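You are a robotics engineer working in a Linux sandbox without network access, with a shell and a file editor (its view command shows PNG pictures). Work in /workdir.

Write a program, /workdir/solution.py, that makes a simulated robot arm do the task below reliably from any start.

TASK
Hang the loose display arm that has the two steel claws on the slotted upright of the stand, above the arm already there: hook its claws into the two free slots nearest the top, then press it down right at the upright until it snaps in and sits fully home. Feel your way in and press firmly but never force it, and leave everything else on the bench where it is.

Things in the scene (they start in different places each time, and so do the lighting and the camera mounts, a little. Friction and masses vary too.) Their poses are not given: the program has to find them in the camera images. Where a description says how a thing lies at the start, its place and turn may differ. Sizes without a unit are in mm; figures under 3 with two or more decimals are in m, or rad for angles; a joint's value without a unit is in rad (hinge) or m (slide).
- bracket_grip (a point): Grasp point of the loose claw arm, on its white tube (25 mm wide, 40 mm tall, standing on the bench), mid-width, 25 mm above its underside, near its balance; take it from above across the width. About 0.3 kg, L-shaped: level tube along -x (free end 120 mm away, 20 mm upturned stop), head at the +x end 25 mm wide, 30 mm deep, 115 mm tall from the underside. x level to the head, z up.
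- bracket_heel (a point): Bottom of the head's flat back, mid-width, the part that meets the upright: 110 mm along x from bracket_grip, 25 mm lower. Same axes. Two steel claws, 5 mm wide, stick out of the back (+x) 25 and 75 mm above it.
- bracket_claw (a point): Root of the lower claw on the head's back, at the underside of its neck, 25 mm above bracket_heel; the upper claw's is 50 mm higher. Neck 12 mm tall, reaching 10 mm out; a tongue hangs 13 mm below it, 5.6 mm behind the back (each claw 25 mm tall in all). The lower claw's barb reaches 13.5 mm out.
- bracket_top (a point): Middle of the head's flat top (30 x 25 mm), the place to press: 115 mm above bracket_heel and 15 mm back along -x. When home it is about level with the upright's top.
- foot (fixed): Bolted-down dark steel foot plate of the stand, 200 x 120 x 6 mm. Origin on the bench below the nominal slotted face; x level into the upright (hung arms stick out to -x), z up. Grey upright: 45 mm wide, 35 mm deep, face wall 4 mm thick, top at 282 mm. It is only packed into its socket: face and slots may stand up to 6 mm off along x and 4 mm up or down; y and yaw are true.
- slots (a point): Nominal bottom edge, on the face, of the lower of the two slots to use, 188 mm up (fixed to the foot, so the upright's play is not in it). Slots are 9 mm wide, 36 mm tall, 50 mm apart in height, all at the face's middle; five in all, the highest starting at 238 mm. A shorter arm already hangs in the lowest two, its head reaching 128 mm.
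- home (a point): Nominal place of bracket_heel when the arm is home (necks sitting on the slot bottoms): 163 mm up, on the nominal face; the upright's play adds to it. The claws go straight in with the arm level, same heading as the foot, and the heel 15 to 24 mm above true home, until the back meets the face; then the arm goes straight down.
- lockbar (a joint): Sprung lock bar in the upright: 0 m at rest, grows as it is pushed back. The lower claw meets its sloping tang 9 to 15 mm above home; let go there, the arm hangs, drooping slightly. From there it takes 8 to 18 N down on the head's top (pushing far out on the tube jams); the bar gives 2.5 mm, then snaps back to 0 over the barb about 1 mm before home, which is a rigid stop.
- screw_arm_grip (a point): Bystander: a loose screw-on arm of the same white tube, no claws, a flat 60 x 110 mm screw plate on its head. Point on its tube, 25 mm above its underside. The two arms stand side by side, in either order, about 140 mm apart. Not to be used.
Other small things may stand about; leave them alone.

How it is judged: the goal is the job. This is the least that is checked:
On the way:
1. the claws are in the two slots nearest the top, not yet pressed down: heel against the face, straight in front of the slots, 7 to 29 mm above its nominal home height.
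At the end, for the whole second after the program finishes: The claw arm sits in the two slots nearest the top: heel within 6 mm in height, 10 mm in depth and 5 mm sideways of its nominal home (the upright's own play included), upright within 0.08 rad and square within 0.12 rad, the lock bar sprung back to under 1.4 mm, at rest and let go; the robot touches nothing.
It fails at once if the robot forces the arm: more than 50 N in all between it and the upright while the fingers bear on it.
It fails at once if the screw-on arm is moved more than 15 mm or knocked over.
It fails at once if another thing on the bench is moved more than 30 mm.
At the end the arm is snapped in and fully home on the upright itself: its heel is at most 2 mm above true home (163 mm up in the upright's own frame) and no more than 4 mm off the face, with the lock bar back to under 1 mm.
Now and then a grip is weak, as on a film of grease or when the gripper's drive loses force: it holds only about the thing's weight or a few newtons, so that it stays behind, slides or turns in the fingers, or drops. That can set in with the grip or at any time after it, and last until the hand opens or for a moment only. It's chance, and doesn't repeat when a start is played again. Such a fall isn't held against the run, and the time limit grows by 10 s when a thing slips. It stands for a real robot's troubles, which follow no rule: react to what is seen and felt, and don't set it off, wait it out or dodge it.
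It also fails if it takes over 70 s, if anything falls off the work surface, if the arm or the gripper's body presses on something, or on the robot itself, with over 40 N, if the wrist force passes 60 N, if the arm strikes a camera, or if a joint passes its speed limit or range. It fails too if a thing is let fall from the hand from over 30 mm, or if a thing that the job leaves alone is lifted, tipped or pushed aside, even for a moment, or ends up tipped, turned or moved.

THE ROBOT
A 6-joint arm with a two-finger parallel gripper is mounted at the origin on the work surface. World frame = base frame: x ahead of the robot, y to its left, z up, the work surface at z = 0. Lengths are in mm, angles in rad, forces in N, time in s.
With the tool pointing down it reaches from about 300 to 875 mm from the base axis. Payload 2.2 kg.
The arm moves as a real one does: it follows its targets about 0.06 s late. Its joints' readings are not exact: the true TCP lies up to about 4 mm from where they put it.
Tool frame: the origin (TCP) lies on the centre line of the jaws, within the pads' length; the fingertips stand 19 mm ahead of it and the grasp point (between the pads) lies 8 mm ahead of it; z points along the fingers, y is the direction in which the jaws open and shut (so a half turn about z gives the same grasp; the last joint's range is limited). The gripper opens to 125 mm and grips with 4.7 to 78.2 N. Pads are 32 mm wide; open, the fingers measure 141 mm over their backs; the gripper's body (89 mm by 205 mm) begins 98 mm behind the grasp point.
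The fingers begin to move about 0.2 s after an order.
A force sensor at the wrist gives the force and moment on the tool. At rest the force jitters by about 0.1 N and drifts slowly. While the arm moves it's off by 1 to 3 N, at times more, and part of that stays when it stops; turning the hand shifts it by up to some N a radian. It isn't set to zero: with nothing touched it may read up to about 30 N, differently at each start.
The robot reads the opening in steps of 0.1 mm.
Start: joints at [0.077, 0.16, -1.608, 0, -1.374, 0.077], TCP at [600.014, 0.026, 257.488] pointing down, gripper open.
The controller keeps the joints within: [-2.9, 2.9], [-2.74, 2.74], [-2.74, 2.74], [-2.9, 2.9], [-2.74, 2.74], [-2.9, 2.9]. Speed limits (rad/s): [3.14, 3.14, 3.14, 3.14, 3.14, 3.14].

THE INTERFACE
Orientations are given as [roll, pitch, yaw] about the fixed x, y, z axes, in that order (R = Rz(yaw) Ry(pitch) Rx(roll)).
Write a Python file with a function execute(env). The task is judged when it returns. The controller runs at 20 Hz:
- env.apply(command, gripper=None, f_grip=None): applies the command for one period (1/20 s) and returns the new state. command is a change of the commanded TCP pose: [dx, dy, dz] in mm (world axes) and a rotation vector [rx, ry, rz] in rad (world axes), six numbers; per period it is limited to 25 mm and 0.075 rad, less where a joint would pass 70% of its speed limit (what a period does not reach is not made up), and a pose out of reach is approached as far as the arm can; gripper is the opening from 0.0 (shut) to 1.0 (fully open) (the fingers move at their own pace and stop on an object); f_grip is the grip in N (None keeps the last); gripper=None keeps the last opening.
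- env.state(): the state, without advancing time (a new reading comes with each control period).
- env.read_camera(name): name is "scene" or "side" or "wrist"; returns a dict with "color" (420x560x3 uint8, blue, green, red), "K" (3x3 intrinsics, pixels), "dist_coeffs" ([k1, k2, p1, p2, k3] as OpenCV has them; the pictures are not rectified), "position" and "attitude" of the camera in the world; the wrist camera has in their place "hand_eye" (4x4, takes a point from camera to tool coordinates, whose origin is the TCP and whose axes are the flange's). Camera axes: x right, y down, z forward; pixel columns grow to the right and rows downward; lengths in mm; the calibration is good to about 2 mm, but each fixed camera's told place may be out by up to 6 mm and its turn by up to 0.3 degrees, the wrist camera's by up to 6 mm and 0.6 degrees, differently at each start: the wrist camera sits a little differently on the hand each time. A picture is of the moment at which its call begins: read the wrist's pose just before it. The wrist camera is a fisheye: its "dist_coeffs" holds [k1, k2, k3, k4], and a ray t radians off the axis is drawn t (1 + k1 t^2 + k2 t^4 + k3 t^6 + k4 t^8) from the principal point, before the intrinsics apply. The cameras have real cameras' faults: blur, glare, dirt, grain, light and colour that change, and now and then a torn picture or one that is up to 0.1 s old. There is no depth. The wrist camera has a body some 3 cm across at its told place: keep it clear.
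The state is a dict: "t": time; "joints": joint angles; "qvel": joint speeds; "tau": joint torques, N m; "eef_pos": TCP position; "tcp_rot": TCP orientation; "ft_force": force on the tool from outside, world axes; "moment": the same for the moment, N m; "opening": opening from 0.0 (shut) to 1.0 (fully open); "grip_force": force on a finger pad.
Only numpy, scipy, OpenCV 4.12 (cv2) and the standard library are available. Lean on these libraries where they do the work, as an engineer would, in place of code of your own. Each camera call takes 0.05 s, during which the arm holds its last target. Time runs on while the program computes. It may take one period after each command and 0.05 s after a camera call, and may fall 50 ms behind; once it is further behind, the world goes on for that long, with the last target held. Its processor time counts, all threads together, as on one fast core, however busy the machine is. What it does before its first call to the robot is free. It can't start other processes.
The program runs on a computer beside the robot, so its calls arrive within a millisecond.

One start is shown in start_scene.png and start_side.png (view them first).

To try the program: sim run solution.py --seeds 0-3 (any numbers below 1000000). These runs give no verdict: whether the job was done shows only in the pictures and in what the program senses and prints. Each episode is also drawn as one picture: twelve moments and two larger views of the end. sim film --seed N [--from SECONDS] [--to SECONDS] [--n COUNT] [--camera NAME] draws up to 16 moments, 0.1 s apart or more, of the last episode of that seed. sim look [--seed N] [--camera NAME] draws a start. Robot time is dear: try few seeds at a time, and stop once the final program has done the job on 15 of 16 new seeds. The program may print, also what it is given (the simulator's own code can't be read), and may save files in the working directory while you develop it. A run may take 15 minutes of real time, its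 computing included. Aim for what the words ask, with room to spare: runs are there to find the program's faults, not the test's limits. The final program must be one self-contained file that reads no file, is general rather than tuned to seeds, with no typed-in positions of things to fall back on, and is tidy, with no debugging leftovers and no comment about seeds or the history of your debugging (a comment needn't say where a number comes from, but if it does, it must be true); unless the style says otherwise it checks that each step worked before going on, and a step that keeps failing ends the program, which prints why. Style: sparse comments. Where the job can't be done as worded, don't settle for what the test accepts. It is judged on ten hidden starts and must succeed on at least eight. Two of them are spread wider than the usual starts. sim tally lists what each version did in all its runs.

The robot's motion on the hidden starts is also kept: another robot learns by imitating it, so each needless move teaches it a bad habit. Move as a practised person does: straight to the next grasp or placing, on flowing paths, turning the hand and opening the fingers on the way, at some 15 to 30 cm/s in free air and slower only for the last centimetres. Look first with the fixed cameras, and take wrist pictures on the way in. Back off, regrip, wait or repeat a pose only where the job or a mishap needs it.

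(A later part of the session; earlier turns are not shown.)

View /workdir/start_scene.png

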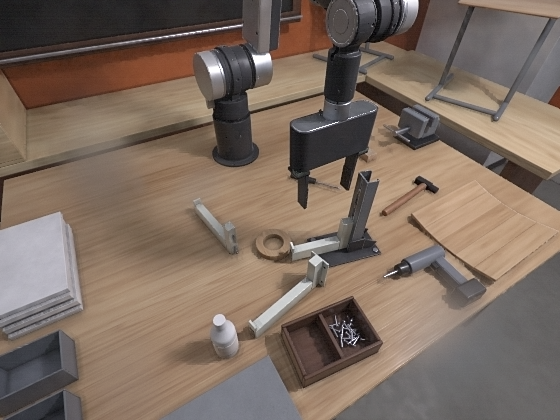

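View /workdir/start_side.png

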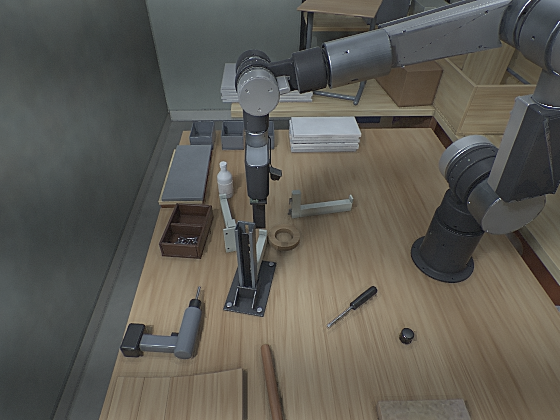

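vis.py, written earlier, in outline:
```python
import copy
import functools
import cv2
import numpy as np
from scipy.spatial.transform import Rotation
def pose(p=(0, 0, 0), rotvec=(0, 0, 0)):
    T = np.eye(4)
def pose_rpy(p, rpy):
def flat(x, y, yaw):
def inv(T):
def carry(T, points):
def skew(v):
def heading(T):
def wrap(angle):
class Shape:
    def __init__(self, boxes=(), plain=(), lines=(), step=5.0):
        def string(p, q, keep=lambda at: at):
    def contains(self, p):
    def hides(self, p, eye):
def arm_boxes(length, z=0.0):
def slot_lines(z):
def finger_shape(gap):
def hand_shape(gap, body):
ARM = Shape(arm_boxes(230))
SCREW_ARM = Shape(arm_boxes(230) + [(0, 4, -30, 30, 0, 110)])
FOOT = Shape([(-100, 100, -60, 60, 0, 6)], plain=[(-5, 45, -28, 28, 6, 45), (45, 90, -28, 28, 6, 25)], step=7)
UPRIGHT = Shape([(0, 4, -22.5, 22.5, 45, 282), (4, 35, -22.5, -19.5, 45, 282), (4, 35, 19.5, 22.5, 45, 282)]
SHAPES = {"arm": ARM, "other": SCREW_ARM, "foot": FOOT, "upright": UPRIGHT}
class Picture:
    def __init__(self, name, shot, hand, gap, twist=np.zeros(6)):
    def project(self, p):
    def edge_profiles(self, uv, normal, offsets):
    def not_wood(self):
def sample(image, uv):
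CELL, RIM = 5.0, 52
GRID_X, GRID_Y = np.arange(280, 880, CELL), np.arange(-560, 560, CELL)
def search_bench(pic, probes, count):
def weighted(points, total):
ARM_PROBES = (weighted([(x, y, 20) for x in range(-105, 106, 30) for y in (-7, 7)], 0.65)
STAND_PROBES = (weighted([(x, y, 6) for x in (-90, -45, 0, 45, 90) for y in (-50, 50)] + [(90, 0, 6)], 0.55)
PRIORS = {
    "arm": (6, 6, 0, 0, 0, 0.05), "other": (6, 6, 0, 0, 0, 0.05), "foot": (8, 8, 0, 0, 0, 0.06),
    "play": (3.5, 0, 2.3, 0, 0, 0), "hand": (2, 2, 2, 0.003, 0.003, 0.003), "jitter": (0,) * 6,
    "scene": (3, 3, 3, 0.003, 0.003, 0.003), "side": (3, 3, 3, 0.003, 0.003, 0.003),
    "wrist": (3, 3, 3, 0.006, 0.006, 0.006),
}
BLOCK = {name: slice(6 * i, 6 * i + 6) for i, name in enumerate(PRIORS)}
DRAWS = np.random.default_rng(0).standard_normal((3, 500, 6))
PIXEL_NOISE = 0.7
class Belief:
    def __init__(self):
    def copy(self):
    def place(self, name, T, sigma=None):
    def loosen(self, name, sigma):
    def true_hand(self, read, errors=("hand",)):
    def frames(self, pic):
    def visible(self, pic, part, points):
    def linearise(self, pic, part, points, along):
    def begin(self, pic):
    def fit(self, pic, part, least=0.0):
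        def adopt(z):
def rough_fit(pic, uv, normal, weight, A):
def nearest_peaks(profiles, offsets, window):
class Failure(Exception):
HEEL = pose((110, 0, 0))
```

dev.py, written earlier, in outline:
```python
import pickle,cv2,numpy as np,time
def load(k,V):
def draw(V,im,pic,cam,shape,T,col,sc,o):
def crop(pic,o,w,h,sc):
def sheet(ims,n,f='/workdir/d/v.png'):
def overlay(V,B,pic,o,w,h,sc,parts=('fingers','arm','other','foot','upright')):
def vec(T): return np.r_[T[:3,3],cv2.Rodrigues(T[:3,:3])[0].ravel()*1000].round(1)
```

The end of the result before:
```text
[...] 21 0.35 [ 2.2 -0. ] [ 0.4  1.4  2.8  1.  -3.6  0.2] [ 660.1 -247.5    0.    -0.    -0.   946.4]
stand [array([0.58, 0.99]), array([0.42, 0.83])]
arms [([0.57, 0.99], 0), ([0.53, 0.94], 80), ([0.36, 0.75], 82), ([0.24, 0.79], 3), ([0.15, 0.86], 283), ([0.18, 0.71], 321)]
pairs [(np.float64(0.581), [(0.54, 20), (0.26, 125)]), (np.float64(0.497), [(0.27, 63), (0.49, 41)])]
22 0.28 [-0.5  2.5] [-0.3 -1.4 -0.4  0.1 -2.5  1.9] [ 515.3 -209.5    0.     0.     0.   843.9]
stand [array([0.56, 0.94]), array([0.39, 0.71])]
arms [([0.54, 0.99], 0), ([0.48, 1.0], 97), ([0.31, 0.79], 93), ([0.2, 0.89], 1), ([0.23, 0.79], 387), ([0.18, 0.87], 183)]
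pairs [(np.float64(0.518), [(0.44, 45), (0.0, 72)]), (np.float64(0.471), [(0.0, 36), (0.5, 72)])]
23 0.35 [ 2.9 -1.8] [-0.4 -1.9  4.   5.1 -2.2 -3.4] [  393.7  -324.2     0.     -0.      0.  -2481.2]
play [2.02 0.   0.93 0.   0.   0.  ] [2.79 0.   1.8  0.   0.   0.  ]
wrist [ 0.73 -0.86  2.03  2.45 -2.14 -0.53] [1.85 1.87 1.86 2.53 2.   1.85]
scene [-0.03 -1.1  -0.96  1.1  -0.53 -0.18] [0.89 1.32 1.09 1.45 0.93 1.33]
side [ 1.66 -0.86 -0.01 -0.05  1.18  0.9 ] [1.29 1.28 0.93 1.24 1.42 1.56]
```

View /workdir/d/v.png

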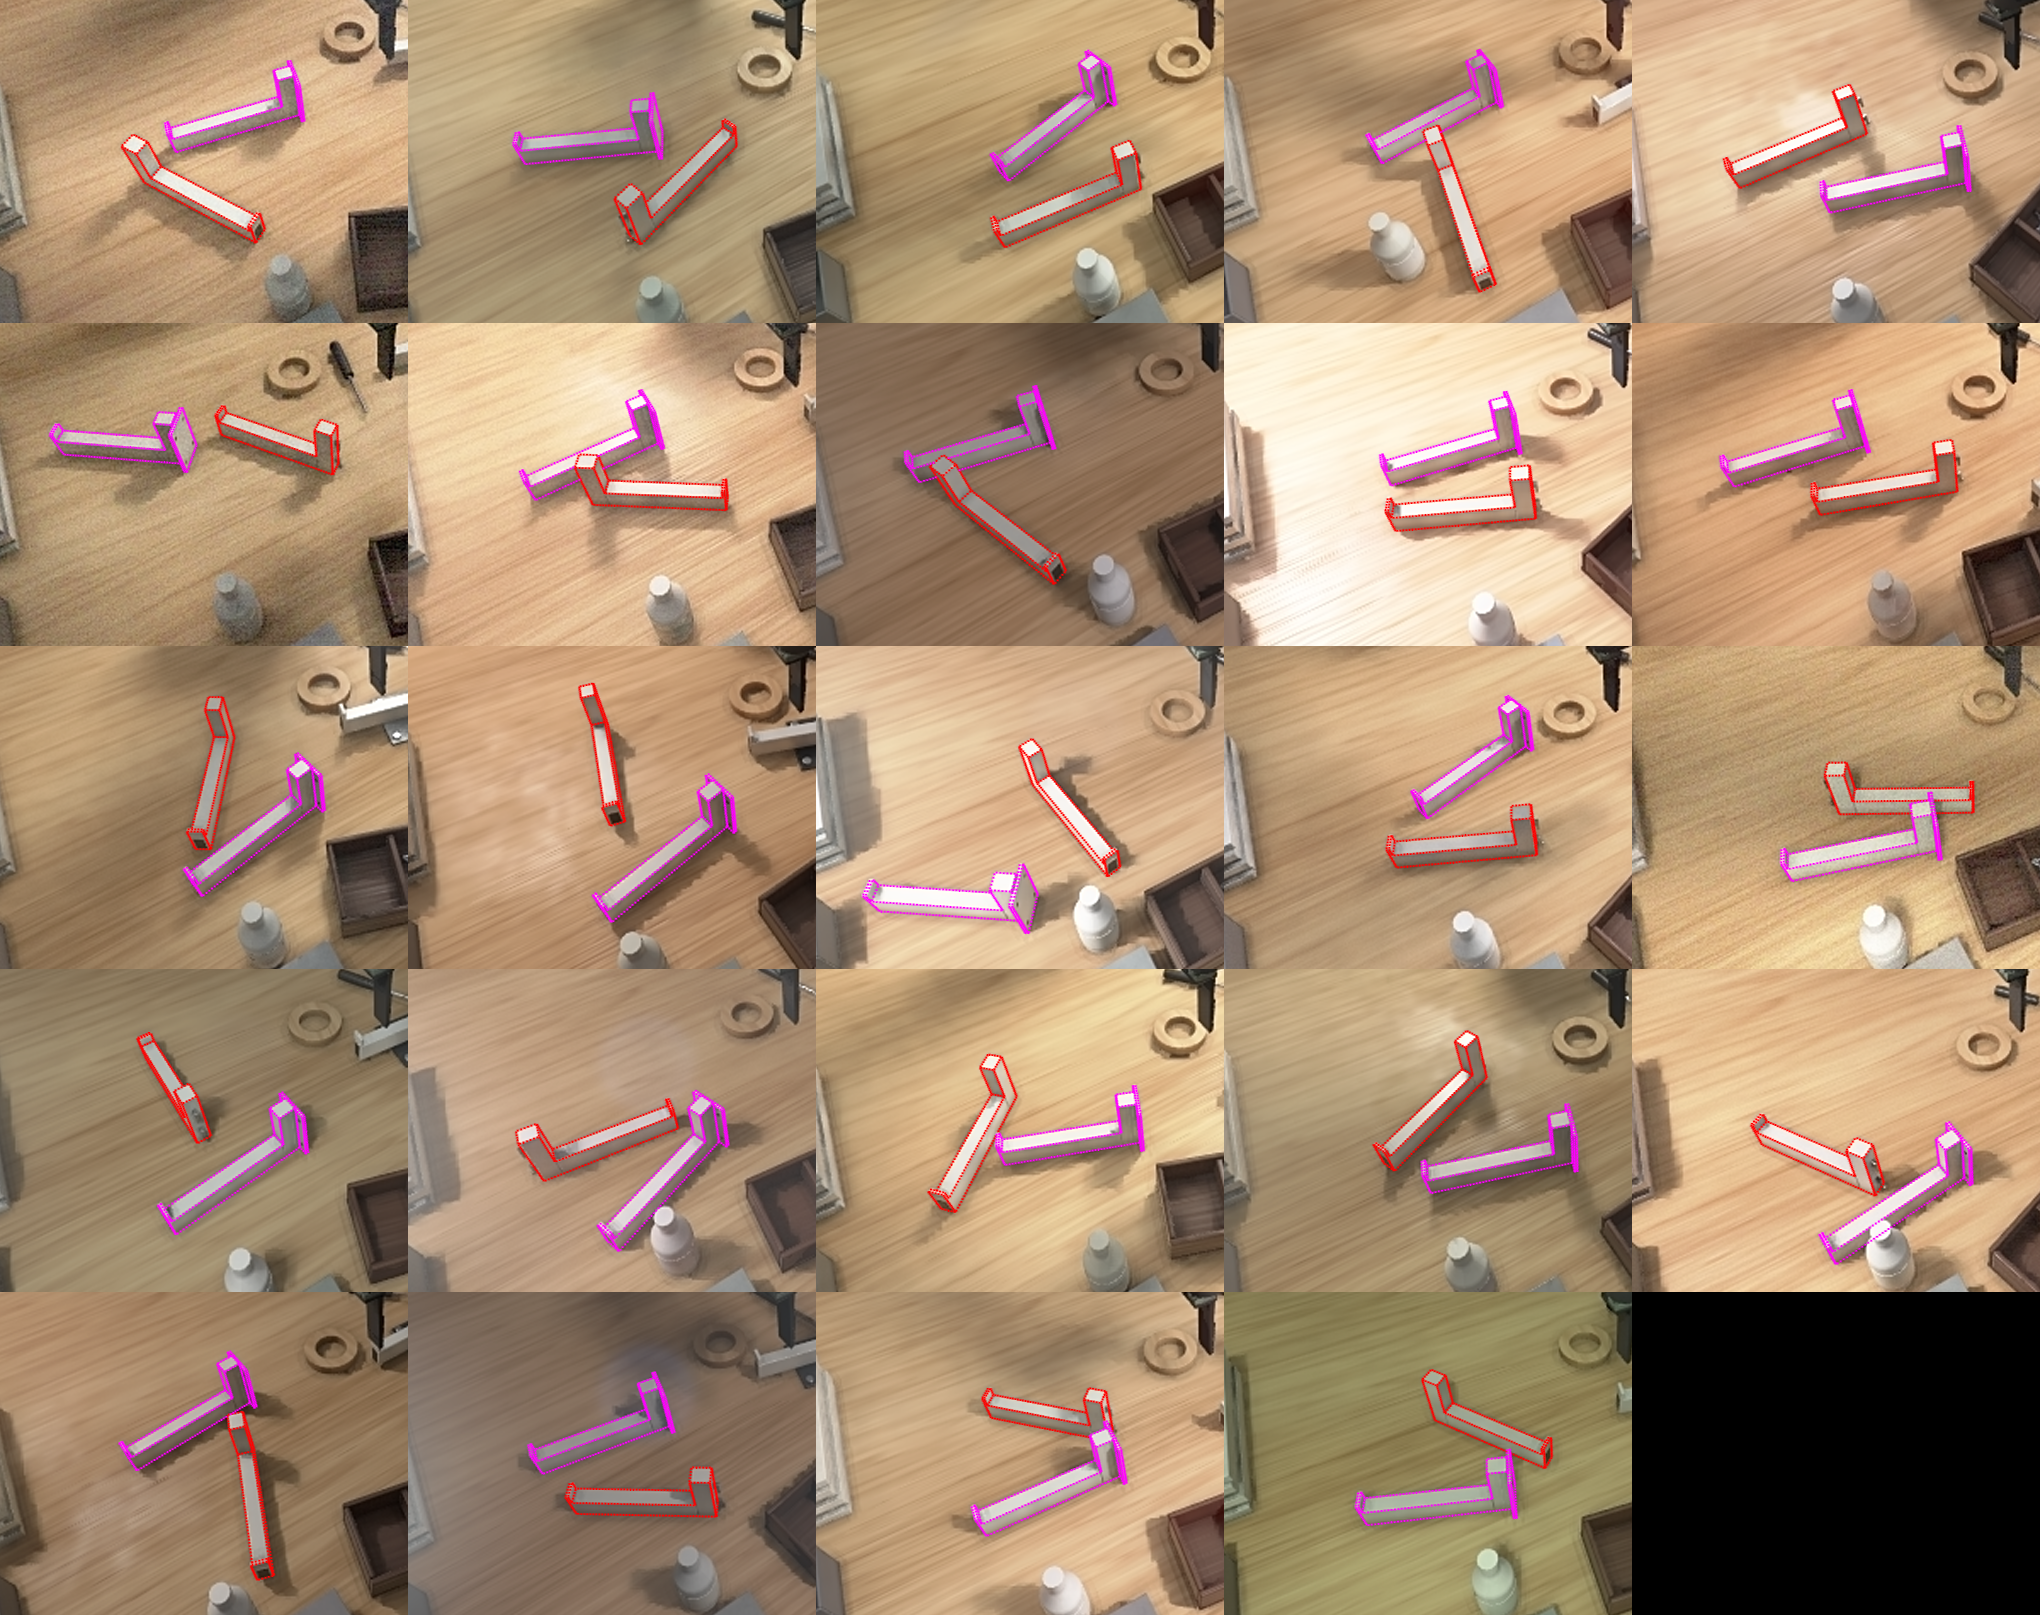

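```bash
cd /workdir; cat > t5.py <<'E'
import vis as V
from dev import *
Bs=pickle.load(open('d/B.pkl','rb'));Ps={k:load(k,V) for k in range(24)}
def scan(part,lines,names):
    out=[]
    for name,(p,q,d) in lines.items():
        res=[]
        for o in np.arange(-8,8.1,1):
            pts=np.linspace(p,q,8)+np.array(d)*o;tot=[]
            for k,B in Bs.items():
                for n in names:
                    pic=Ps[k][n];v=B.visible(pic,part,np.linspace(p,q,8))
                    if v.any():
                        uv,nn,w,J=B.linearise(pic,part,pts[v],np.tile(np.subtract(q,p)/8,(v.sum(),1)));tot+=list(pic.edge_profiles(uv,nn,np.zeros(1))[:,0])
            res.append(np.mean(tot))
        print(part,name,(np.array(res)*100).astype(int),np.argmax(res)-8)
scan('arm',{'end':((-230,-12.5,5),(-230,-12.5,55),(1,0,0)),'stopin':((-226,-12.5,43),(-226,-12.5,58),(1,0,0)),'stoptop':((-230,-10,60),(-230,10,60),(0,0,1)),'back':((0,-12.5,5),(0,-12.5,110),(1,0,0)),'back2':((0,12.5,5),(0,12.5,110),(1,0,0))},('scene','side'))
scan('upright',{'end':((-180,-12.5,18),(-180,-12.5,68),(1,0,0)),'stoptop':((-180,-10,73),(-180,10,73),(0,0,1)),'depth':((35,-22.5,60),(35,-22.5,270),(1,0,0)),'face':((0,22.5,140),(0,22.5,270),(1,0,0))},('scene','side'))
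scan('foot',{'front':((-100,-60,6),(-100,60,6),(1,0,0)),'back':((100,-60,0),(100,60,0),(1,0,0)),'l':((-100,60,6),(100,60,6),(0,1,0)),'r':((-100,-60,6),(100,-60,6),(0,1,0))},('side',))
scan('other',{'pl':((4,-30,10),(4,-30,100),(1,0,0)),'top':((4,-30,110),(4,30,110),(0,0,1))},('scene','side'))
P=Ps[2];sheet([crop(P['scene'],(210,305),50,60,10),crop(P['side'],(190,145),50,60,10)],2)
E
python3 t5.py
```

View /workdir/d/v.png

```text
arm end [36 37 38 41 45 49 53 55 56 55 53 51 48 48 48 47 45] 0
arm stopin [45 49 53 56 56 55 54 54 55 57 57 55 53 50 47 45 44] 2
arm stoptop [54 57 60 63 66 67 68 70 70 71 70 68 65 60 56 50 45] 1
arm back [34 36 39 44 48 53 56 57 57 55 54 52 50 48 46 45 43] -1
arm back2 [38 40 42 45 49 52 55 55 55 53 52 50 49 47 44 42 40] -1
upright end [54 56 57 58 61 62 62 60 57 55 52 49 46 43 41 39 36] -3
upright stoptop [53 55 58 60 62 64 64 65 66 66 65 62 61 58 53 50 47] 1
upright depth [48 51 54 58 61 64 66 66 66 66 64 61 57 53 51 48 46] 0
upright face [47 49 52 55 59 64 68 70 72 72 71 70 67 64 59 56 53] 1
foot front [15 17 23 32 44 55 64 69 71 71 68 64 58 51 44 37 31] 0
foot back [30 36 43 48 57 68 72 71 64 55 47 39 31 23 17 14 13] -2
foot l [22 22 25 33 43 53 64 71 74 72 66 55 44 34 27 22 22] 0
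foot r [21 21 24 30 41 53 63 71 73 72 66 55 43 33 26 23 22] 0
other pl [45 50 55 58 61 62 62 62 62 60 55 50 46 43 41 39 36] -2
other top [47 50 52 54 56 57 56 56 57 58 57 57 56 55 53 51 50] 1
```

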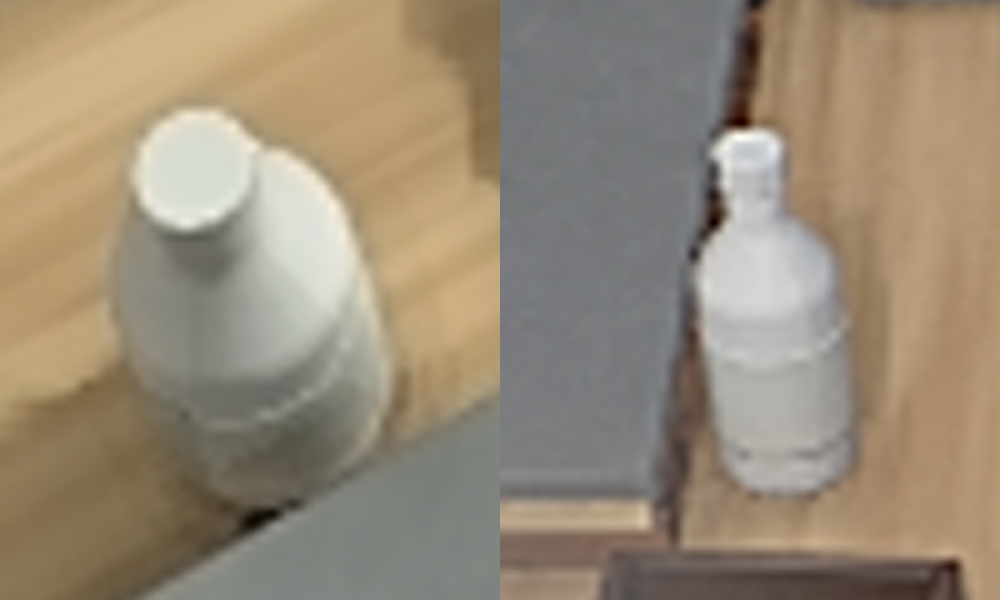

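```bash
cd /workdir; cat > t6.py <<'E'
import vis as V
from dev import *
from scipy.optimize import least_squares
Bs=pickle.load(open('d/B.pkl','rb'));P=load(2,V);B=Bs[2]
uv={'scene':(229,321.6),'side':(214.3,159.3)}
print(least_squares(lambda p:np.concatenate([P[n].project(V.carry(V.inv(B.frames(P[n])['camera'][0]),[p]))[0][0]-uv[n] for n in uv]),[700,-300,100]).x)
# finger edges against nominal camera, mean over starts
r=[]
for k in range(24):
    pic=load(k,V)['wrist'];row=[]
    for s in (-1,1):
        for p,d in [((10,s*62.5,19),(1,0,0)),((-10,s*62.5,19),(1,0,0))]+[((16,s*(62.5+4+(17-z)*6/57),z),(0,s*6/57,-1)) for z in (12,-10,-35)]:
            uv_,n,w,J=V.Belief().linearise(pic,'fingers',np.array([p],float),np.array([d],float));o=np.arange(-5,5,.25)
            row.append(V.nearest_peaks(pic.edge_profiles(uv_,n,o),o,10)[0][0]*s)
    r.append(row)
r=np.array(r);print(np.median(r,0),r.std(0)); print(np.median(r[:,:5]+r[:,5:],0)/2)
print(np.median(r[:,:5]+r[:,5:],0)/2, (r[:,:5]+r[:,5:]).std(0)/2)
ims=[overlay(V,Bs[k],load(k,V)['wrist'],(210,200),140,60,6,('fingers',)) for k in (0,1,9,12,13,17,21,23)];sheet(ims,2)
E
python3 t6.py
```

View /workdir/d/v.png

```text
[ 768.51 -340.35  149.62]
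[ 0.74  0.43  0.31 -0.12  1.32  0.74  0.68  0.62  0.75  1.36] [1.38 1.8  2.19 1.83 2.   1.4  1.37 1.6  1.79 1.81]
[0.73 0.58 0.7  0.27 0.91]
[0.73 0.58 0.7  0.27 0.91] [0.82 0.6  1.57 1.4  1.55]
```

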